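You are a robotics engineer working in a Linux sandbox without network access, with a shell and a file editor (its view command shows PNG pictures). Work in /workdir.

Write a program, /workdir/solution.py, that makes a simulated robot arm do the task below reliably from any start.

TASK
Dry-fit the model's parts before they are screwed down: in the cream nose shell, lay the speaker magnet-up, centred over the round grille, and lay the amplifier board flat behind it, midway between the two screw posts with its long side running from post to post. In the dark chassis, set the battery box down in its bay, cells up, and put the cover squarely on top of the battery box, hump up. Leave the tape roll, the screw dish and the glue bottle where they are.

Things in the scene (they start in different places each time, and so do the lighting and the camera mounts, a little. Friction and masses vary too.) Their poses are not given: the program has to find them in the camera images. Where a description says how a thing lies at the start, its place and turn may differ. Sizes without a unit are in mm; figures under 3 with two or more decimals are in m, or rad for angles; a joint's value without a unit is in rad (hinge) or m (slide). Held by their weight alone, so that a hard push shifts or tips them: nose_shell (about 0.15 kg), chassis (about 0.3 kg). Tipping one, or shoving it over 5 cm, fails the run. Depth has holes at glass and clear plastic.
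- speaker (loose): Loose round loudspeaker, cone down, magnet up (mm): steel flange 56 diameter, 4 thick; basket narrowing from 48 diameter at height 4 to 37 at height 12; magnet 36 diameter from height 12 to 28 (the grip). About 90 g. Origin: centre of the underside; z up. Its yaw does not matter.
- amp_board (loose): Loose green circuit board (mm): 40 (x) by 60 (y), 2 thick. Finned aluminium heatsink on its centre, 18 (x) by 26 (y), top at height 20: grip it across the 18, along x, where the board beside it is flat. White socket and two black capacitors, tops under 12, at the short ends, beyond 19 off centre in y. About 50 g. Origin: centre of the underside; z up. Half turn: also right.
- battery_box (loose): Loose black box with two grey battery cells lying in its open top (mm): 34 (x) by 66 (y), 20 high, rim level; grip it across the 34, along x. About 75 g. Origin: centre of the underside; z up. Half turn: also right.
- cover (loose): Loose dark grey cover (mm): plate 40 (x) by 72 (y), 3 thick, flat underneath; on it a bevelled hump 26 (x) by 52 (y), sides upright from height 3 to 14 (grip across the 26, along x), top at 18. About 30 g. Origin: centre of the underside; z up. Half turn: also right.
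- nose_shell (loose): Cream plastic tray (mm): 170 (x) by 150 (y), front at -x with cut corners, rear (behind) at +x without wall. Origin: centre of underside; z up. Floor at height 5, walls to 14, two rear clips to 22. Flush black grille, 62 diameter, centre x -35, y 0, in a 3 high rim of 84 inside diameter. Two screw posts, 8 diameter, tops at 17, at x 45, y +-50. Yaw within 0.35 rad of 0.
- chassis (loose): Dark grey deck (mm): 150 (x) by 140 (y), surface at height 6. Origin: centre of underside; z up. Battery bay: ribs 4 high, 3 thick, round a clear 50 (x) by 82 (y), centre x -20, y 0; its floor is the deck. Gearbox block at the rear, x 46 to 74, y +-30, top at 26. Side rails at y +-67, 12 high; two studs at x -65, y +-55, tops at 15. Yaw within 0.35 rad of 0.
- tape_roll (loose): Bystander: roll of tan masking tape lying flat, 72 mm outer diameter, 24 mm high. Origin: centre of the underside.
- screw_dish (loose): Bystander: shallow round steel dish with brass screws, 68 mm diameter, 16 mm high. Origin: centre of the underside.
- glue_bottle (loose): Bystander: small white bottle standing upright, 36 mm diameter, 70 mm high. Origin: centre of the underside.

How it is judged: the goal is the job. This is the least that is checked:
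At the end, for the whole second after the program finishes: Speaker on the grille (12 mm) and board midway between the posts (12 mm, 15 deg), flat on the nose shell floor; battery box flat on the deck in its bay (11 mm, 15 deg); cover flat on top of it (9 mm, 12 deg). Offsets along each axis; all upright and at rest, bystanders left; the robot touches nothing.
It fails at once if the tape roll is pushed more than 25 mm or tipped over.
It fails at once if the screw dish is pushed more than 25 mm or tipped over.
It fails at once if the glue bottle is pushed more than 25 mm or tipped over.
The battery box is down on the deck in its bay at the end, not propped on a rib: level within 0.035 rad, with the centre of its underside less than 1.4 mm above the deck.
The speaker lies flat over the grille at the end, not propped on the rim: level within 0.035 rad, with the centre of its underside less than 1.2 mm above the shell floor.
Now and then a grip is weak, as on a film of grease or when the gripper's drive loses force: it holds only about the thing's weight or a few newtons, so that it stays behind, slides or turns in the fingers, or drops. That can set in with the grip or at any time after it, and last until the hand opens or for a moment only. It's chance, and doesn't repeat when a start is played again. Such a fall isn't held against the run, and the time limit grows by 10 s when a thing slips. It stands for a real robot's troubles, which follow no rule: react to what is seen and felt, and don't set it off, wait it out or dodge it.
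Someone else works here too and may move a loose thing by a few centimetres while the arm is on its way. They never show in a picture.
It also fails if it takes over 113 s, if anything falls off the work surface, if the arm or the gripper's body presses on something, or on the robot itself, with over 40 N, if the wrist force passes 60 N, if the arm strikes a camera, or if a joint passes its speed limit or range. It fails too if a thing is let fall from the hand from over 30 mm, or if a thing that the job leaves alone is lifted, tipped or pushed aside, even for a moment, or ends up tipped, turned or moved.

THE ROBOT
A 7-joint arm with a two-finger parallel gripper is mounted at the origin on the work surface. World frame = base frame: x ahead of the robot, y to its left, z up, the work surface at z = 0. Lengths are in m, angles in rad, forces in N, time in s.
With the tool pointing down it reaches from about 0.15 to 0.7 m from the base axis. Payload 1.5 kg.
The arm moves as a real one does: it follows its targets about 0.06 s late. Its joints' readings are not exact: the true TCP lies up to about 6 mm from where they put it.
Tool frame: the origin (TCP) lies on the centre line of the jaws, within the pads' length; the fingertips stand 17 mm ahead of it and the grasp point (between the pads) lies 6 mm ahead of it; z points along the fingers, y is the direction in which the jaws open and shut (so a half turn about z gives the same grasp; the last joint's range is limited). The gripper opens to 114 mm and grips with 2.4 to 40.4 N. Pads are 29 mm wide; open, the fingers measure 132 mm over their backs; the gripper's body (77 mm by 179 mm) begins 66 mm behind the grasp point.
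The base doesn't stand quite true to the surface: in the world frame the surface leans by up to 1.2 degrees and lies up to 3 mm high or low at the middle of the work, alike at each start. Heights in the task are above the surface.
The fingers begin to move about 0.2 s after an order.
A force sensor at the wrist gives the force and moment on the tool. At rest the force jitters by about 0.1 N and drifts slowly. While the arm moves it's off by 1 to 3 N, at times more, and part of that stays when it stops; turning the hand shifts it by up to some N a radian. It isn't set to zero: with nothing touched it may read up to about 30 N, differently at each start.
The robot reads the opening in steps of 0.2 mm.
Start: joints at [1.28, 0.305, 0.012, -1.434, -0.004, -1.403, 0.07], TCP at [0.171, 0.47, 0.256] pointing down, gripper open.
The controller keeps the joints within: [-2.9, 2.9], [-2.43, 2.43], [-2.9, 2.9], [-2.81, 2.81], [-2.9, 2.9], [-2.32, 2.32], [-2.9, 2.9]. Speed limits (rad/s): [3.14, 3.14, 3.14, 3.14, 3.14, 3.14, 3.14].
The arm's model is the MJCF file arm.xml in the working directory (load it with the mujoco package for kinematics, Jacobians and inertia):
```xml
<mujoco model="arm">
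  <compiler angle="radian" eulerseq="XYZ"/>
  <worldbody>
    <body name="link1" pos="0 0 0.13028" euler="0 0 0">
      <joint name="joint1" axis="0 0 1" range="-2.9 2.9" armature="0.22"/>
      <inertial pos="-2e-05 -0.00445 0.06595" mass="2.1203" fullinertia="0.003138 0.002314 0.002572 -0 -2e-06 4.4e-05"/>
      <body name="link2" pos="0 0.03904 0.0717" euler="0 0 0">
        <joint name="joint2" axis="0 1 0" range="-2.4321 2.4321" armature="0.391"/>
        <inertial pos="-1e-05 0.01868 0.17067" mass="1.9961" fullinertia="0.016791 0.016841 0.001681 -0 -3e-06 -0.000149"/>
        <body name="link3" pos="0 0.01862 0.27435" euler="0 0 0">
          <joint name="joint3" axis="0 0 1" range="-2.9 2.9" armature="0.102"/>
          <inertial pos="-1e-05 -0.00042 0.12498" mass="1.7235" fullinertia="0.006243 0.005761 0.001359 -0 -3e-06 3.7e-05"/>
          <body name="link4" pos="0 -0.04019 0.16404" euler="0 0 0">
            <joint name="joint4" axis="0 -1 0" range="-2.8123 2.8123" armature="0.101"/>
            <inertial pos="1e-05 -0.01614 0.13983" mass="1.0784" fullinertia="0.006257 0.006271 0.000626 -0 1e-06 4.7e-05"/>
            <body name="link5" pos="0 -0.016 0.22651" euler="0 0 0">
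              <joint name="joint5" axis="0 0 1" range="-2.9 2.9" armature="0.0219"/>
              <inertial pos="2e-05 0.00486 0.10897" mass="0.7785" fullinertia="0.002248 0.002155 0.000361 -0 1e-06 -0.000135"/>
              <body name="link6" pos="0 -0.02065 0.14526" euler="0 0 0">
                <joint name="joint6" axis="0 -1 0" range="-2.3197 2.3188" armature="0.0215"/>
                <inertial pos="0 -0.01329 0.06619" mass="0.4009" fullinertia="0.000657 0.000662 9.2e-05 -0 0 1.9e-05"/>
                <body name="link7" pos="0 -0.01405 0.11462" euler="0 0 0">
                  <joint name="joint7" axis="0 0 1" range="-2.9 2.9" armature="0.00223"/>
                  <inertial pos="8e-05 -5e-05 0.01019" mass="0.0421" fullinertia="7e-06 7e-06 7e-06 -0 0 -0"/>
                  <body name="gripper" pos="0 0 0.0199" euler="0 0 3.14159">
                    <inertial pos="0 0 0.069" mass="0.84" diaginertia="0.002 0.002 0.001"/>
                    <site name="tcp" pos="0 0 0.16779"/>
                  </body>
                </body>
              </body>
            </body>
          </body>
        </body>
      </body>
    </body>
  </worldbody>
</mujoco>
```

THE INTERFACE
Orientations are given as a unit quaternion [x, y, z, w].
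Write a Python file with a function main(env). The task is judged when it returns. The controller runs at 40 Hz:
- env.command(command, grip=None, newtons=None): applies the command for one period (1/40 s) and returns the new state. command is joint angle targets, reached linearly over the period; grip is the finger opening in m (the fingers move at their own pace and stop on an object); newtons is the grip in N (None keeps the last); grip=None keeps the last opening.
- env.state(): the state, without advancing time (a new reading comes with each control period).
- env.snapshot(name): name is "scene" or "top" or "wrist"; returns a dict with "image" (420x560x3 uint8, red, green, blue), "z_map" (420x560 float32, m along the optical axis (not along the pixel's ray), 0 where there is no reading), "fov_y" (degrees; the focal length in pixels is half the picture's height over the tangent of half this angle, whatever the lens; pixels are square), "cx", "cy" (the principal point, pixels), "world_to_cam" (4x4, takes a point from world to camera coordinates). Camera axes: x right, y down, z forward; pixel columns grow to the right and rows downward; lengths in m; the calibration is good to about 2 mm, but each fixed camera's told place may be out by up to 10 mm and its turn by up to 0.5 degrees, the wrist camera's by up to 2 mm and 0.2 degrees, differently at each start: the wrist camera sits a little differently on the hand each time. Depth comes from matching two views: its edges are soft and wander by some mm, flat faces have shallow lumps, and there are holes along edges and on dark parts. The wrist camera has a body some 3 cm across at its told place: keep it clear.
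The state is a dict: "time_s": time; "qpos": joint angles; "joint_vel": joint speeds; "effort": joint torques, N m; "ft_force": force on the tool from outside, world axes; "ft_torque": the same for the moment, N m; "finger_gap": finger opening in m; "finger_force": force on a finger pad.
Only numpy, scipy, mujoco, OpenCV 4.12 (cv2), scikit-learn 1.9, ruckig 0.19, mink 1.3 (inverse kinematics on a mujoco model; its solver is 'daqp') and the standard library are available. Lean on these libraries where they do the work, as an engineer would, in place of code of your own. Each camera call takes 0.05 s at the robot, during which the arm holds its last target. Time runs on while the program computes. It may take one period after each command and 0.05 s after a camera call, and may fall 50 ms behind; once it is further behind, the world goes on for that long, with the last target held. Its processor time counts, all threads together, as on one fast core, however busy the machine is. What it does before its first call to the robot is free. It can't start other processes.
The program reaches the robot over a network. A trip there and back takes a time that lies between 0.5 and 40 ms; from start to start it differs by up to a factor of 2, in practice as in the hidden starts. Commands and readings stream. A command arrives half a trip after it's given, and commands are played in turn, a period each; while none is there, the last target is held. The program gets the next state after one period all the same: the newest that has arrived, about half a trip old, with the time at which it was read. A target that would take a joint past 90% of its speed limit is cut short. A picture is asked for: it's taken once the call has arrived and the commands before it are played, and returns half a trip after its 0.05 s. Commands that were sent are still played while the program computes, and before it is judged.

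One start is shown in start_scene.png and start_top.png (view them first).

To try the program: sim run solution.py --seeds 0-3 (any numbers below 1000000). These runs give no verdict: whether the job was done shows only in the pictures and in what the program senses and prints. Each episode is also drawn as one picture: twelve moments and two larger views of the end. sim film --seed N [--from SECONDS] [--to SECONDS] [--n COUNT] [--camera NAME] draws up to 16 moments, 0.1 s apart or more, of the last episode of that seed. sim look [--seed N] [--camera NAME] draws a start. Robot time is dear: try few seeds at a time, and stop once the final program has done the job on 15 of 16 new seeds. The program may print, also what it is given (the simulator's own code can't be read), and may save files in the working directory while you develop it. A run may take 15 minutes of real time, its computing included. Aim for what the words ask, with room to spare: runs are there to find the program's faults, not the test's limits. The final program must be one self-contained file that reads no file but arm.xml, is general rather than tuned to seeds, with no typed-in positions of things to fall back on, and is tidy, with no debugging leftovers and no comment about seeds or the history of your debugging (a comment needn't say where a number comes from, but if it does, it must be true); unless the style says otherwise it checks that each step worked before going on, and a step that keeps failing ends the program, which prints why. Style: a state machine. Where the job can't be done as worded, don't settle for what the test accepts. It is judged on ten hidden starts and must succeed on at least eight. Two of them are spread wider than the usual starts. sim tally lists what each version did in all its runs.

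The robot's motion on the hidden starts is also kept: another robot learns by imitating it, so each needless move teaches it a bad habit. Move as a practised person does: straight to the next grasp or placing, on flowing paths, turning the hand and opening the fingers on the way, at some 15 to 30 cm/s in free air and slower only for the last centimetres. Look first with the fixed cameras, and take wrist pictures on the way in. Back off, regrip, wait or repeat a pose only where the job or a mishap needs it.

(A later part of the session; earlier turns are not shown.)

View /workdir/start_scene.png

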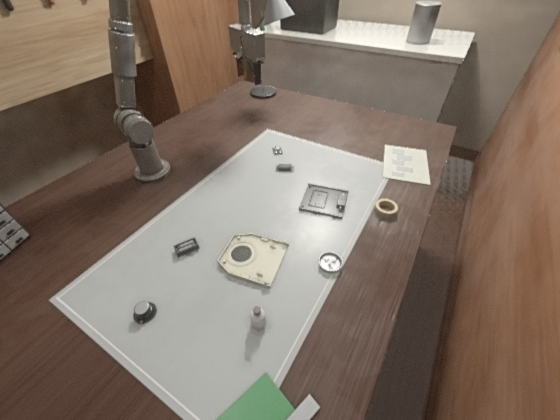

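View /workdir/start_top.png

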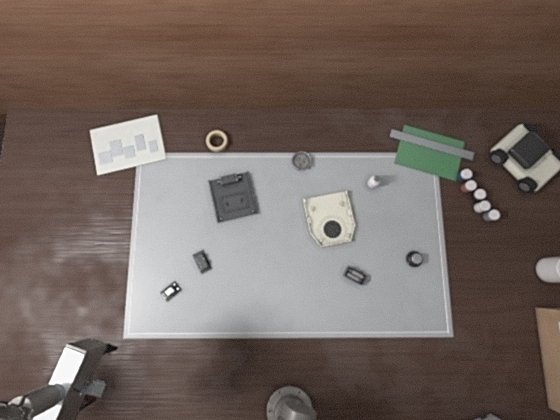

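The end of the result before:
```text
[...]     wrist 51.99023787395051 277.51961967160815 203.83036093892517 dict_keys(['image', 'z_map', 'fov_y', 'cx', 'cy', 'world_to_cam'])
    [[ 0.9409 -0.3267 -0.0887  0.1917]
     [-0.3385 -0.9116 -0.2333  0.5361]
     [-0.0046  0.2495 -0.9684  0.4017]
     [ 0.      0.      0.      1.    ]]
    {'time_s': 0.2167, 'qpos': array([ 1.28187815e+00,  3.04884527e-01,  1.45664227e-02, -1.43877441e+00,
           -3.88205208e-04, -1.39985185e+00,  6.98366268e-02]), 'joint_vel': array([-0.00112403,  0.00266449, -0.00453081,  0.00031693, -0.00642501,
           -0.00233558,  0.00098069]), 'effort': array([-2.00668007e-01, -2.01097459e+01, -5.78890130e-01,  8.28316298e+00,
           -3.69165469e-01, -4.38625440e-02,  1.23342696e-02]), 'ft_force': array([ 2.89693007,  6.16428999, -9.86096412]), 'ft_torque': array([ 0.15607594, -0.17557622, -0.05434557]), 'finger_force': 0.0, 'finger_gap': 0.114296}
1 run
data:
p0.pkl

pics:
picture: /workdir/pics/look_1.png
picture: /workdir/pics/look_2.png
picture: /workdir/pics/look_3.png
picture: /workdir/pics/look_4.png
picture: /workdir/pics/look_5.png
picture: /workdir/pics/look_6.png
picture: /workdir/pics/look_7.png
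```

```bash
cd /workdir; python -c "
import cv2,numpy as np,pickle
ims=[cv2.imread(f'pics/look_{i}.png') for i in range(1,7)]
print(ims[0].shape)
cv2.imwrite('pics/m.png',np.vstack([np.hstack(ims[:3]),np.hstack(ims[3:])]))
d=pickle.load(open('data/p0.pkl','rb'))
rows=[]
for n in ('top','scene','wrist'):
    s=d[n];z=s['z_map'];f=210/np.tan(np.radians(s['fov_y']/2))
    v,u=np.mgrid[:420,:560]
    P=np.stack([(u-s['cx'])/f*z,(v-s['cy'])/f*z,z,z*0+1],-1)@np.linalg.inv(s['world_to_cam']).T
    h=cv2.applyColorMap(np.clip((P[...,2]+.015)/.06*255,0,255).astype('u1'),cv2.COLORMAP_TURBO);h[z==0]=0
    rows.append(np.vstack([s['image'][...,::-1],h]))
cv2.imwrite('pics/d.png',np.hstack(rows))
"
```

View /workdir/pics/m.png

View /workdir/pics/d.png

```text
(420, 560, 3)
```

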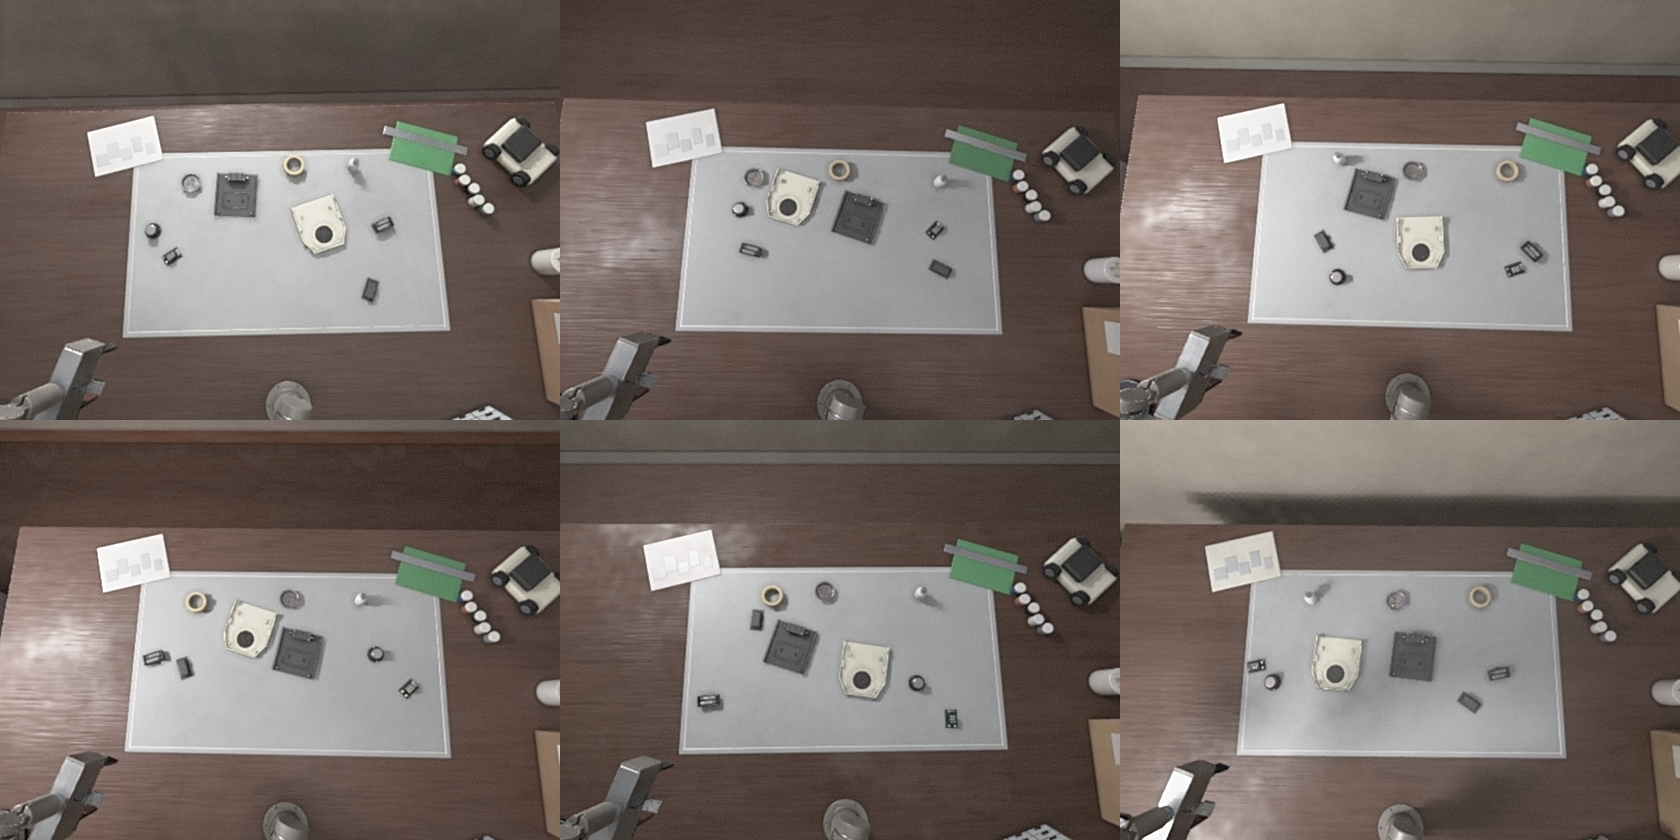

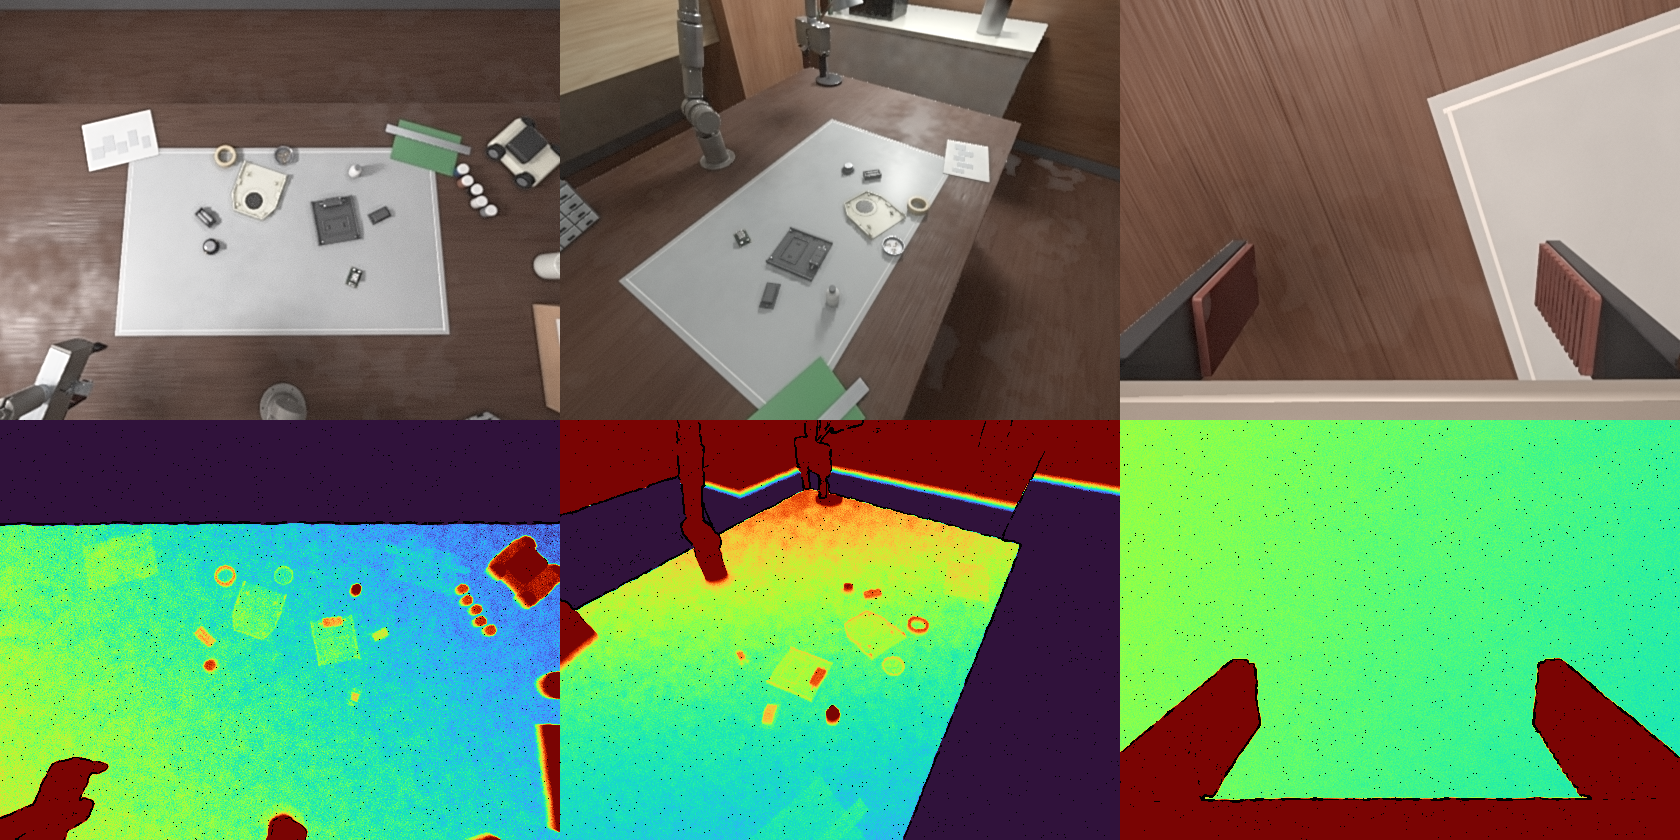

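```bash
cd /workdir; cat > probe2.py <<'E'
import numpy as np, pickle, time, mujoco, mink
from scipy.spatial.transform import Rotation as R
m=mujoco.MjModel.from_xml_path('arm.xml')
def pt(s,u,v):
    f=210/np.tan(np.radians(s['fov_y']/2));z=np.median(s['z_map'][v-1:v+2,u-1:u+2])
    return (np.linalg.inv(s['world_to_cam'])@[(u-s['cx'])/f*z,(v-s['cy'])/f*z,z,1])[:3]
def main(env):
    cfg=mink.Configuration(m); st=env.state(); cfg.update(st['qpos'])
    task=mink.FrameTask('tcp','site',1.,.5); post=mink.PostureTask(m,[1e-4,1e-4,2e-2,1e-4,2e-2,1e-4,1e-4]); post.set_target(np.zeros(7))
    T=cfg.get_transform_frame_to_world('tcp','site').as_matrix(); print(T)
    cur=np.r_[T[:3,3],np.arctan2(T[1,0],T[0,0])]
    log=[];pics=[]
    top=env.snapshot('top')
    def snap(tag):
        a=env.state(); s=env.snapshot('wrist'); s['before']=a; s['after']=env.state(); s['tag']=tag; s['i']=len(log); pics.append(s)
    def go(g,dur,grip=None,shots=(),stop=None):
        nonlocal cur
        g=np.array(g,float);n=int(dur*40);a=cur.copy();f0=env.state()['ft_force'][2]
        for i in range(1,n+1):
            s=i/n; s=s**3*(10-15*s+6*s*s); cur=a+(g-a)*s
            Rm=R.from_euler('z',cur[3]).as_matrix()@np.diag([1,-1,-1.])
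            task.set_target(mink.SE3.from_rotation_and_translation(mink.SO3.from_matrix(Rm),cur[:3]))
            for _ in range(2): cfg.integrate_inplace(mink.solve_ik(cfg,[task,post],.025,'daqp',1e-6),.025)
            st=env.command(cfg.q.copy(),grip,20); log.append((cur.copy(),cfg.q.copy(),st))
            if i in shots: snap('moving')
            if stop and st['ft_force'][2]-f0>stop: print('stop',cur); return
    y0=cur[3]-1.2
    print(y0)
    for tag,uv in [('speaker',(211,246)),('battery',(206,216)),('shell',(259,192)),('chassis',(336,220)),('cover',(380,214)),('board',(355,277))]:
        p=pt(top,*uv);print(tag,p)
        go([p[0],p[1],.09,y0],2.0,.06,shots=(55,68)); go(cur,.3); snap(tag)
        if tag=='speaker':
            s=pics[-1]; f=210/np.tan(np.radians(s['fov_y']/2)); v,u=np.mgrid[:420,:560]; z=s['z_map']
            P=np.stack([(u-s['cx'])/f*z,(v-s['cy'])/f*z,z,z*0+1],-1)@np.linalg.inv(s['world_to_cam']).T
            k=(np.hypot(P[...,0]-p[0],P[...,1]-p[1])<.04)&(P[...,2]<.05)&(z>0); zt=np.percentile(P[k][:,2],90); k&=P[...,2]>zt-.002
            c=P[k].mean(0); print(c)
            go([c[0],c[1],c[2]+.003,y0],1.2,.06); go(cur,.3); snap('pregrip'); go(cur,1.,0.); snap('grip')
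            go(cur+[0,0,.05,0],.8); go(cur,.3); snap('held'); go(cur+[0,0,-.047,0],.8); go(cur,.3); go(cur+[0,0,-.006,0],.8,stop=5); go(cur,.5); go(cur,.8,.06); go(cur+[0,0,.05,0],.8)
    pickle.dump((log,pics),open('data/fly.pkl','wb'))
E
sim run probe2.py --seeds 0
cat > an.py <<'E'
import pickle,numpy as np,cv2,mujoco
from scipy.spatial.transform import Rotation as R
np.set_printoptions(precision=2,suppress=True,linewidth=170)
m=mujoco.MjModel.from_xml_path('arm.xml');d=mujoco.MjData(m)
def fk(q):
    d.qpos[:]=q;mujoco.mj_kinematics(m,d);T=np.eye(4);T[:3,3]=d.site_xpos[0];T[:3,:3]=d.site_xmat[0].reshape(3,3);return T
log,pics=pickle.load(open('data/fly.pkl','rb'))
ims=[]
for s in pics:
    C=np.linalg.inv(s['world_to_cam'])
    X=np.linalg.inv(fk(s['after']['qpos']))@C;Y=np.linalg.inv(fk(s['before']['qpos']))@C
    print(s['tag'],s['i'],round(s['before']['time_s'],3),round(s['after']['time_s'],3),X[:3,3]*1e3,Y[:3,3]*1e3,R.from_matrix(X[:3,:3]).as_euler('xyz',degrees=True))
    z=s['z_map'];f=210/np.tan(np.radians(s['fov_y']/2));v,u=np.mgrid[:420,:560]
    P=np.stack([(u-s['cx'])/f*z,(v-s['cy'])/f*z,z,z*0+1],-1)@C.T
    h=cv2.applyColorMap(np.clip((P[...,2]+.008)/.04*255,0,255).astype('u1'),cv2.COLORMAP_TURBO);h[z==0]=0
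    if s['tag']!='moving' or s is pics[-3]: ims.append(np.vstack([s['image'][...,::-1],h]))
ims+=[ims[0]*0]*2
cv2.imwrite('pics/a.png',np.hstack(ims[:4]));cv2.imwrite('pics/b.png',np.hstack(ims[4:7]));cv2.imwrite('pics/c.png',np.hstack(ims[7:10]))
for i,(c,q,st) in enumerate(log[:400]):
    if i%3==0 or 50<i<62 or 295<i<320: print(i,round(st['time_s'],3),c[:3]*1e3,(fk(st['qpos'])[:3,3]-c[:3])*1e3,st['ft_force'],round(st['finger_gap']*1e3,1),round(st['finger_force'],1))
print(log[-1][1])
E
python an.py
```

```text
seed 0: ran (24.2 s, 0.1 s of it while the program computed)
  peaks (forces smoothed over 0.04 s; joint_speed as a share of its limit): {'wrist_N': 6.35, 'joint_speed': 0.35}
  printed:
    [[ 3.38094269e-01  9.41102300e-01 -4.32748033e-03  1.67620695e-01]
     [ 9.41109361e-01 -3.38101049e-01 -9.22723712e-04  4.70144414e-01]
     [-2.33150304e-03 -3.76066465e-03 -9.99990211e-01  2.53511445e-01]
     [ 0.00000000e+00  0.00000000e+00  0.00000000e+00  1.00000000e+00]]
    0.025904168864260724
    speaker [0.49462484 0.22857866 0.03521443]
    [0.49092862 0.22932102 0.03457786 1.        ]
    stop [0.49092862 0.22932102 0.03565789 0.02590417]
    battery [0.59426927 0.24954359 0.02530604]
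    shell [0.67776162 0.07664907 0.00715723]
    chassis [ 0.57894164 -0.17922983  0.00815117]
    cover [ 0.59552849 -0.32309958  0.01933472]
    board [ 0.39213546 -0.23061318  0.02154271]
seed 0 drawn, picture: /workdir/pics/film_2_0.png
1 run
moving 55 1.442 1.517 [  60.32  -15.61 -153.44] [  74.47    8.31 -145.12] [-14.71  -0.08  87.45]
moving 68 1.842 1.917 [  66.12   -2.56 -150.79] [  72.54    2.31 -146.85] [-14.32   0.05  89.42]
speaker 92 2.517 2.592 [  69.79   -0.32 -148.35] [  70.03    0.19 -148.27] [-14.32  -0.03  90.01]
pregrip 152 4.092 4.167 [  69.9    -0.06 -148.31] [  69.88   -0.1  -148.31] [-14.32  -0.04  90.04]
grip 192 5.167 5.242 [  69.9    -0.09 -148.31] [  69.9    -0.09 -148.31] [-14.32  -0.04  90.03]
held 236 6.342 6.417 [  69.87   -0.07 -148.3 ] [  69.87   -0.1  -148.31] [-14.32  -0.03  90.04]
moving 441 11.542 11.617 [  66.61    0.33 -148.26] [  71.99   -0.48 -148.44] [-14.38  -0.02  90.02]
moving 454 11.942 12.017 [  68.47    0.12 -148.2 ] [  70.85   -0.27 -148.37] [-14.37  -0.02  90.03]
battery 478 12.617 12.692 [  69.88   -0.09 -148.28] [  69.89   -0.09 -148.31] [-14.32  -0.04  90.03]
moving 533 14.067 14.142 [  67.1    -6.77 -148.33] [  71.43    3.3  -148.31] [-14.42  -0.02  89.93]
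moving 546 14.467 14.542 [  68.54   -4.13 -148.17] [  70.7     2.45 -148.3 ] [-14.43  -0.17  89.93]
shell 570 15.142 15.217 [  69.95    0.56 -148.38] [  69.87   -0.51 -148.33] [-14.31   0.04  90.06]
moving 625 16.592 16.667 [  73.89  -10.49 -148.29] [  67.79    5.19 -148.32] [-14.25  -0.1   89.86]
moving 638 16.992 17.067 [  70.9    -2.93 -148.27] [  68.77    2.16 -148.29] [-14.39  -0.05  90.04]
chassis 662 17.667 17.742 [  70.15   -0.92 -148.34] [  69.73    0.4  -148.36] [-14.31  -0.04  89.94]
moving 717 19.117 19.192 [  69.62   -5.53 -148.33] [  70.12    2.71 -148.31] [-14.47  -0.11  89.94]
moving 730 19.517 19.592 [  70.32   -3.47 -148.29] [  69.69    1.73 -148.27] [-14.41  -0.05  89.88]
cover 754 20.192 20.267 [  69.92   -0.14 -148.32] [  69.93   -0.13 -148.32] [-14.32  -0.04  90.04]
moving 809 21.642 21.717 [  76.55    3.1  -148.26] [  66.14   -1.91 -148.36] [-14.12   0.07  90.01]
moving 822 22.042 22.117 [  72.56    1.22 -148.23] [  68.2    -0.88 -148.36] [-14.28  -0.01  90.03]
board 846 22.717 22.792 [  69.9    -0.08 -148.32] [  69.9    -0.1  -148.31] [-14.32  -0.04  90.03]
0 0.092 [167.63 470.14 253.51] [-0.04  0.03  0.01] [ 3.02  5.81 -9.68] 114.3 0.0
3 0.167 [168.   469.86 253.32] [ 0.07  0.17 -0.08] [ 3.64  6.06 -9.4 ] 114.3 0.0
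6 0.242 [169.53 468.73 252.55] [-2.42  0.94  0.29] [ 2.88  5.86 -9.97] 114.3 0.0
9 0.317 [172.87 466.27 250.89] [-6.9   4.33  1.29] [ 1.76  6.83 -9.31] 113.4 0.0
12 0.392 [178.45 462.14 248.09] [-8.9   5.71  2.53] [ 2.19  6.24 -9.28] 107.2 0.0
15 0.467 [186.56 456.15 244.04] [-11.12   7.48   3.86] [ 2.56  6.43 -9.78] 99.2 0.0
18 0.542 [197.3  448.22 238.67] [-13.13   9.22   5.26] [  2.55   6.37 -10.52] 90.9 0.0
21 0.617 [210.66 438.35 231.99] [-15.15  10.94   6.66] [ 2.82  6.46 -9.92] 82.4 0.0
24 0.692 [226.48 426.66 224.08] [-17.5   12.81   8.  ] [ 2.83  6.48 -9.66] 73.9 0.0
27 0.767 [244.52 413.34 215.06] [-19.66  14.52   9.21] [ 2.7   5.69 -8.58] 65.5 0.0
30 0.842 [264.44 398.62 205.1 ] [-21.49  15.99  10.24] [ 4.45  5.19 -9.91] 61.1 0.0
33 0.917 [285.82 382.83 194.41] [-22.99  16.98  12.16] [  4.8    4.98 -10.9 ] 60.3 0.0
36 0.992 [308.22 366.28 183.21] [-23.65  17.86  14.21] [  5.59   5.51 -10.02] 60.0 0.0
39 1.067 [331.12 349.36 171.76] [-24.07  18.19  14.94] [ 5.92  5.84 -9.73] 60.0 0.0
42 1.142 [354.03 332.44 160.3 ] [-23.89  18.15  15.14] [ 6.9   4.71 -9.7 ] 60.0 0.0
45 1.217 [376.42 315.9  149.1 ] [-23.2   17.67  14.96] [  8.03   4.06 -10.64] 60.0 0.0
48 1.292 [397.81 300.1  138.41] [-22.01  16.77  14.4 ] [ 7.01  2.92 -9.68] 60.0 0.0
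51 1.367 [417.72 285.39 128.45] [-22.03  14.01  12.3 ] [  7.62   4.18 -10.87] 60.0 0.0
52 1.392 [423.96 280.78 125.33] [-22.04  12.89  11.63] [  7.76   3.08 -10.62] 60.0 0.0
53 1.417 [429.98 276.33 122.32] [-21.81  11.82  11.11] [  7.55   2.28 -11.04] 60.0 0.0
54 1.442 [435.76 272.06 119.43] [-21.29  10.82  10.68] [  8.13   1.16 -10.37] 60.0 0.0
55 1.542 [441.3  267.97 116.67] [-3.18 -6.04  4.08] [ 11.96  -1.41 -10.68] 60.0 0.0
56 1.567 [446.57 264.07 114.03] [-8.04 -4.99  6.72] [11.06 -2.66 -9.84] 60.0 0.0
57 1.592 [451.59 260.37 111.52] [-14.57  -0.04   8.66] [ 5.05 -2.07 -6.54] 60.0 0.0
58 1.617 [456.32 256.87 109.15] [-17.64   6.36   9.06] [ 6.46  1.63 -9.36] 60.0 0.0
59 1.642 [460.77 253.58 106.93] [-18.85  12.59   8.74] [ 5.54  6.16 -8.6 ] 60.0 0.0
60 1.667 [464.94 250.51 104.84] [-17.54  15.24   8.24] [  8.81   6.62 -11.15] 60.0 0.0
61 1.692 [468.82 247.64 102.9 ] [-16.    13.51   8.14] [  9.21   2.16 -10.17] 60.0 0.0
63 1.742 [475.68 242.57  99.47] [-13.89   8.76   7.21] [ 8.65  1.42 -9.68] 60.0 0.0
66 1.817 [483.79 236.58  95.42] [-9.42  3.44  5.59] [  8.52   0.99 -10.75] 60.0 0.0
69 1.967 [489.38 232.46  92.62] [-4.52  1.58  2.25] [  9.05   0.13 -10.19] 60.0 0.0
72 2.042 [492.71 229.99  90.96] [-6.98  4.59  2.53] [  8.53   0.65 -10.04] 60.0 0.0
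75 2.117 [494.25 228.86  90.19] [-2.24  4.19  1.4 ] [ 9.82  0.68 -9.67] 60.0 0.0
78 2.192 [494.62 228.58  90.  ] [-0.3   0.38  0.5 ] [  8.5    0.24 -10.34] 60.0 0.0
81 2.267 [494.62 228.58  90.  ] [ 0.42 -0.41  0.13] [ 8.47  0.21 -9.75] 60.0 0.0
84 2.342 [494.62 228.58  90.  ] [0.09 0.71 0.09] [  8.88   0.47 -10.03] 60.0 0.0
87 2.417 [494.62 228.58  90.  ] [-0.71  2.32  0.07] [  8.33   0.99 -10.1 ] 60.0 0.0
90 2.492 [494.62 228.58  90.  ] [-0.29  1.12  0.17] [  8.64  -0.07 -10.05] 60.0 0.0
93 2.642 [494.62 228.58  89.96] [-0.07  0.43  0.02] [  8.8    0.41 -10.17] 60.0 0.0
96 2.717 [494.59 228.59  89.5 ] [-0.32  1.05  0.45] [  8.92   0.62 -10.17] 60.0 0.0
99 2.792 [494.49 228.61  88.14] [-0.74  2.15  1.51] [  8.25   1.65 -10.03] 60.0 0.0
102 2.867 [494.32 228.64  85.66] [0.5  1.34 3.3 ] [ 8.5   0.05 -9.66] 60.0 0.0
105 2.942 [494.06 228.69  82.02] [2.04 1.68 5.23] [ 9.49  0.66 -9.49] 60.0 0.0
108 3.017 [493.73 228.76  77.33] [1.69 1.88 6.15] [ 8.48 -0.53 -9.21] 60.0 0.0
111 3.092 [493.34 228.84  71.83] [1.38 1.27 6.5 ] [ 8.96  0.92 -9.6 ] 60.0 0.0
114 3.167 [492.92 228.92  65.83] [1.15 0.61 6.63] [  8.56   0.27 -10.22] 60.0 0.0
117 3.242 [492.49 229.01  59.71] [0.75 0.63 6.46] [ 8.63  0.7  -9.73] 60.0 0.0
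120 3.317 [492.08 229.09  53.84] [ 0.79 -0.15  6.05] [ 9.1  -0.52 -9.96] 60.0 0.0
123 3.392 [491.7  229.17  48.58] [ 0.56 -0.15  5.29] [ 8.41  0.5  -9.75] 60.0 0.0
126 3.467 [491.4  229.23  44.22] [ 0.61 -0.68  4.33] [ 8.58  0.37 -9.99] 60.0 0.0
129 3.542 [491.17 229.27  40.96] [ 0.45 -0.63  3.17] [  8.82   0.46 -10.55] 60.0 0.0
132 3.617 [491.02 229.3   38.87] [ 0.42 -0.81  2.  ] [  8.64   0.06 -10.45] 60.0 0.0
135 3.692 [490.95 229.32  37.84] [ 0.28 -0.62  0.94] [  8.74   0.25 -10.16] 60.0 0.0
138 3.767 [490.93 229.32  37.58] [ 0.21 -0.47  0.23] [  8.76   0.29 -10.06] 60.0 0.0
141 3.842 [490.93 229.32  37.58] [ 0.18 -0.27  0.02] [  8.69   0.17 -10.02] 60.0 0.0
144 3.917 [490.93 229.32  37.58] [ 0.18 -0.11  0.03] [  8.78   0.35 -10.2 ] 60.0 0.0
147 3.992 [490.93 229.32  37.58] [ 0.14 -0.01  0.03] [ 8.84  0.57 -9.86] 60.0 0.0
150 4.067 [490.93 229.32  37.58] [0.1  0.06 0.03] [ 8.71  0.47 -9.56] 60.0 0.0
153 4.217 [490.93 229.32  37.58] [0.09 0.09 0.04] [ 8.97  0.46 -9.71] 60.0 0.0
156 4.292 [490.93 229.32  37.58] [0.08 0.11 0.04] [  8.61   0.43 -10.01] 60.0 0.0
159 4.367 [490.93 229.32  37.58] [0.08 0.11 0.04] [ 8.78  0.43 -9.99] 60.0 0.0
162 4.442 [490.93 229.32  37.58] [0.07 0.12 0.04] [ 8.88  0.31 -9.94] 57.6 0.0
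165 4.517 [490.93 229.32  37.58] [0.08 0.12 0.04] [  8.67   0.37 -10.07] 50.4 0.0
168 4.592 [490.93 229.32  37.58] [0.08 0.11 0.03] [  8.92   0.44 -10.03] 42.2 0.0
171 4.667 [490.93 229.32  37.58] [0.04 0.02 0.05] [  8.65   0.22 -10.34] 35.5 20.0
174 4.742 [490.93 229.32  37.58] [ 0.06 -0.01  0.04] [ 8.6   0.39 -9.94] 35.3 20.0
177 4.817 [490.93 229.32  37.58] [ 0.07 -0.01  0.05] [  8.71   0.43 -10.07] 35.3 20.0
180 4.892 [490.93 229.32  37.58] [ 0.06 -0.01  0.04] [  8.79   0.4  -10.21] 35.3 20.0
183 4.967 [490.93 229.32  37.58] [ 0.06 -0.02  0.04] [ 8.79  0.39 -9.87] 35.3 20.0
186 5.042 [490.93 229.32  37.58] [ 0.06 -0.01  0.04] [ 8.52  0.14 -9.55] 35.3 20.0
189 5.117 [490.93 229.32  37.58] [ 0.06 -0.01  0.04] [ 8.65  0.39 -9.5 ] 35.3 20.0
192 5.267 [490.93 229.32  37.59] [ 0.06 -0.02  0.03] [ 8.81  0.35 -9.5 ] 35.3 20.0
195 5.342 [490.93 229.32  38.38] [ 0.06 -0.01 -0.76] [ 8.72  0.28 -9.43] 35.3 20.0
198 5.417 [490.93 229.32  41.24] [-0.06 -0.09 -3.63] [  9.22   0.7  -10.16] 35.3 20.0
201 5.492 [490.93 229.32  46.58] [-1.98 -1.1  -8.78] [  9.38   0.27 -11.09] 35.3 20.0
204 5.567 [490.93 229.32  53.99] [ -4.87  -2.6  -12.78] [  8.25  -0.16 -11.53] 35.3 20.0
207 5.642 [490.93 229.32  62.58] [ -4.25  -2.39 -13.43] [  8.24   0.09 -11.42] 35.3 20.0
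210 5.717 [490.93 229.32  71.16] [ -1.04  -0.57 -11.9 ] [  9.59   0.16 -10.83] 35.3 20.0
213 5.792 [490.93 229.32  78.58] [-0.45 -0.31 -9.2 ] [  8.92  -0.35 -10.16] 35.3 20.0
216 5.867 [490.93 229.32  83.91] [-0.16 -0.15 -6.26] [  8.99  -0.1  -10.26] 35.3 20.0
219 5.942 [490.93 229.32  86.78] [ 0.24  0.06 -3.13] [  9.19   0.38 -10.4 ] 35.3 20.0
222 6.017 [490.93 229.32  87.56] [ 0.25  0.06 -0.73] [  8.69   0.66 -10.4 ] 35.3 20.0
225 6.092 [490.93 229.32  87.58] [0.08 0.   0.05] [  8.91   0.48 -10.85] 35.3 20.0
228 6.167 [490.93 229.32  87.58] [-0.12 -0.1   0.01] [  8.46   0.49 -10.83] 35.3 20.0
231 6.242 [490.93 229.32  87.58] [-0.1  -0.08 -0.  ] [  8.64   0.69 -11.17] 35.3 20.0
234 6.317 [490.93 229.32  87.58] [-0.05 -0.09  0.02] [  8.93   0.38 -11.08] 35.3 20.0
237 6.467 [490.93 229.32  87.47] [-0.09 -0.09  0.12] [  8.69   0.43 -10.79] 35.3 20.0
240 6.542 [490.93 229.32  86.18] [-0.08 -0.08  1.42] [  8.78   0.53 -10.85] 35.3 20.0
243 6.617 [490.93 229.32  82.71] [0.13 0.02 4.88] [  8.71   0.6  -10.85] 35.3 20.0
246 6.692 [490.93 229.32  76.98] [1.08 0.48 9.95] [ 8.96  0.26 -9.51] 35.3 20.0
249 6.767 [490.93 229.32  69.53] [ 2.97  1.57 12.05] [  8.74   0.13 -10.37] 35.3 20.0
252 6.842 [490.93 229.32  61.33] [ 2.64  1.38 11.97] [  8.98   0.2  -10.05] 35.3 20.0
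255 6.917 [490.93 229.32  53.51] [ 0.71  0.38 10.28] [  8.04   0.37 -10.39] 35.3 20.0
258 6.992 [490.93 229.32  47.12] [-0.44 -0.3   7.77] [  8.79   0.07 -10.9 ] 35.3 20.0
261 7.067 [490.93 229.32  42.87] [-0.2  -0.05  4.92] [  8.52   0.41 -10.86] 35.3 20.0
264 7.142 [490.93 229.32  40.91] [0.19 0.04 2.2 ] [  8.81   0.46 -10.58] 35.3 20.0
267 7.217 [490.93 229.32  40.58] [0.39 0.27 0.35] [  8.66   0.66 -11.13] 35.3 20.0
270 7.292 [490.93 229.32  40.58] [0.56 0.21 0.03] [  8.83   0.56 -10.99] 35.3 20.0
273 7.367 [490.93 229.32  40.58] [0.54 0.3  0.01] [  8.81   0.57 -11.01] 35.3 20.0
276 7.442 [490.93 229.32  40.58] [0.61 0.26 0.03] [  8.83   0.32 -10.9 ] 35.3 20.0
279 7.517 [490.93 229.32  40.58] [0.6  0.31 0.04] [  9.01   0.32 -10.84] 35.3 20.0
282 7.592 [490.93 229.32  40.54] [0.55 0.25 0.08] [  9.02   0.36 -10.84] 35.3 20.0
285 7.667 [490.93 229.32  40.29] [0.44 0.19 0.3 ] [  9.03   0.48 -11.12] 35.3 20.0
288 7.742 [490.93 229.32  39.74] [0.27 0.13 0.72] [  8.95   0.54 -10.77] 35.3 20.0
291 7.817 [490.93 229.32  38.93] [ 0.11 -0.01  1.08] [  9.06   0.61 -10.77] 35.3 20.0
294 7.892 [490.93 229.32  37.93] [0.02 0.   1.21] [  9.09   0.51 -10.57] 35.3 20.0
296 7.942 [490.93 229.32  37.23] [ 0.05 -0.03  1.23] [  8.86   0.52 -10.59] 35.3 20.0
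297 7.967 [490.93 229.32  36.88] [ 0.04 -0.04  1.21] [  8.76   0.26 -10.71] 35.3 20.0
298 7.992 [490.93 229.32  36.55] [ 0.02 -0.03  1.16] [  8.61   0.08 -10.75] 35.3 20.0
299 8.017 [490.93 229.32  36.23] [ 0.03 -0.02  1.38] [ 8.75  0.39 -7.58] 35.5 20.0
300 8.042 [490.93 229.32  35.93] [ 0.03 -0.03  1.65] [ 8.45  0.7  -7.07] 35.5 20.0
301 8.067 [490.93 229.32  35.66] [ 0.03 -0.03  1.91] [ 8.48  0.74 -5.4 ] 35.5 20.0
302 8.092 [490.93 229.32  35.66] [ 0.02 -0.03  1.9 ] [ 8.52  0.87 -4.74] 35.5 20.0
303 8.117 [490.93 229.32  35.66] [ 0.02 -0.03  1.88] [ 8.4   0.91 -3.74] 35.5 20.0
304 8.142 [490.93 229.32  35.66] [ 0.02 -0.03  1.88] [ 8.5   0.82 -3.5 ] 35.5 20.0
305 8.167 [490.93 229.32  35.66] [ 0.02 -0.03  1.88] [ 8.31  0.79 -3.52] 35.5 20.0
306 8.192 [490.93 229.32  35.66] [ 0.02 -0.03  1.88] [ 8.4   0.83 -3.33] 35.5 20.0
307 8.217 [490.93 229.32  35.66] [ 0.02 -0.03  1.88] [ 8.25  0.67 -3.41] 35.5 20.0
308 8.242 [490.93 229.32  35.66] [ 0.02 -0.03  1.88] [ 8.25  0.78 -3.33] 35.5 20.0
309 8.267 [490.93 229.32  35.66] [ 0.03 -0.03  1.88] [ 8.26  0.96 -3.49] 35.5 20.0
310 8.292 [490.93 229.32  35.66] [ 0.02 -0.03  1.88] [ 8.3   0.82 -3.59] 35.5 20.0
311 8.317 [490.93 229.32  35.66] [ 0.02 -0.03  1.88] [ 8.37  0.93 -3.49] 35.5 20.0
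312 8.342 [490.93 229.32  35.66] [ 0.02 -0.03  1.88] [ 8.19  0.88 -3.29] 35.5 20.0
313 8.367 [490.93 229.32  35.66] [ 0.02 -0.03  1.88] [ 8.31  0.69 -3.63] 35.5 20.0
314 8.392 [490.93 229.32  35.66] [ 0.02 -0.03  1.88] [ 8.2   0.6  -3.47] 35.5 20.0
315 8.417 [490.93 229.32  35.66] [ 0.02 -0.03  1.88] [ 8.39  0.8  -3.52] 35.5 20.0
316 8.442 [490.93 229.32  35.66] [ 0.02 -0.04  1.88] [ 8.12  0.88 -3.49] 35.5 20.0
317 8.467 [490.93 229.32  35.66] [ 0.02 -0.03  1.88] [ 8.19  0.75 -3.38] 35.5 20.0
318 8.492 [490.93 229.32  35.66] [ 0.02 -0.03  1.88] [ 8.46  0.68 -3.63] 35.5 20.0
319 8.517 [490.93 229.32  35.66] [ 0.02 -0.03  1.88] [ 8.19  0.7  -3.65] 35.5 20.0
321 8.567 [490.93 229.32  35.66] [ 0.02 -0.03  1.88] [ 8.35  0.83 -3.44] 35.5 20.0
324 8.642 [490.93 229.32  35.66] [ 0.02 -0.03  1.88] [ 8.14  0.71 -3.52] 35.5 20.0
327 8.717 [490.93 229.32  35.66] [ 0.02 -0.03  1.88] [ 8.33  0.68 -3.45] 35.5 20.0
330 8.792 [490.93 229.32  35.66] [ 0.02 -0.03  1.88] [ 8.35  0.72 -3.53] 35.5 20.0
333 8.867 [490.93 229.32  35.66] [ 0.24 -0.01  0.52] [  8.69   0.31 -10.55] 40.0 0.0
336 8.942 [490.93 229.32  35.66] [ 0.15  0.08 -0.05] [ 8.78  0.28 -9.89] 47.7 0.0
339 9.017 [490.93 229.32  35.66] [ 0.08 -0.08 -0.27] [ 8.73  0.23 -9.69] 55.9 0.0
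342 9.092 [490.93 229.32  35.66] [ 0.05 -0.03 -0.34] [ 8.46  0.31 -9.7 ] 59.2 0.0
345 9.167 [490.93 229.32  35.66] [ 0.05 -0.04 -0.36] [ 8.68  0.25 -9.78] 59.8 0.0
348 9.242 [490.93 229.32  35.66] [ 0.06 -0.08 -0.37] [ 8.61  0.21 -9.81] 60.0 0.0
351 9.317 [490.93 229.32  35.66] [ 0.03 -0.02 -0.37] [ 8.68  0.29 -9.89] 60.0 0.0
354 9.392 [490.93 229.32  35.67] [ 0.07 -0.1  -0.39] [ 8.6   0.38 -9.79] 60.0 0.0
357 9.467 [490.93 229.32  36.46] [ 0.03 -0.02 -1.18] [ 8.72  0.22 -9.8 ] 60.0 0.0
360 9.542 [490.93 229.32  39.32] [ 0.03 -0.09 -4.04] [  9.07   0.4  -10.13] 60.0 0.0
363 9.617 [490.93 229.32  44.66] [-2.03 -1.12 -9.19] [  9.29   0.24 -10.56] 60.0 0.0
366 9.692 [490.93 229.32  52.07] [ -4.07  -2.17 -12.69] [  8.9    0.25 -10.85] 60.0 0.0
369 9.767 [490.93 229.32  60.66] [ -3.8   -2.13 -13.09] [  8.25   0.46 -10.3 ] 60.0 0.0
372 9.842 [490.93 229.32  69.24] [ -1.46  -0.79 -11.68] [ 8.68  0.45 -9.58] 60.0 0.0
375 9.917 [490.93 229.32  76.66] [ 0.08 -0.02 -9.09] [ 8.81  0.71 -9.95] 60.0 0.0
378 9.992 [490.93 229.32  81.99] [ 0.13 -0.01 -6.15] [  8.31   0.96 -10.05] 60.0 0.0
381 10.067 [490.93 229.32  84.86] [ 0.31  0.12 -3.07] [ 8.93  0.56 -9.73] 60.0 0.0
384 10.142 [490.93 229.32  85.64] [ 0.32  0.09 -0.71] [ 8.89  0.67 -9.75] 60.0 0.0
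387 10.217 [490.94 229.32  85.66] [0.12 0.04 0.07] [ 8.73  0.28 -9.91] 60.0 0.0
390 10.292 [491.16 229.37  85.67] [-0.29 -0.11  0.03] [  8.83  -0.   -10.05] 60.0 0.0
393 10.367 [491.81 229.49  85.7 ] [-0.81 -0.16  0.18] [  8.6    0.11 -10.06] 60.0 0.0
396 10.442 [493.09 229.74  85.75] [-1.48 -0.08  0.83] [  8.61   0.65 -10.01] 60.0 0.0
399 10.517 [495.11 230.14  85.83] [-2.24  0.19  2.12] [ 8.55  0.46 -9.92] 60.0 0.0
[-0.46  0.36 -0.   -1.85  0.   -0.94 -0.48]
```

View /workdir/pics/a.png

View /workdir/pics/b.png

View /workdir/pics/c.png

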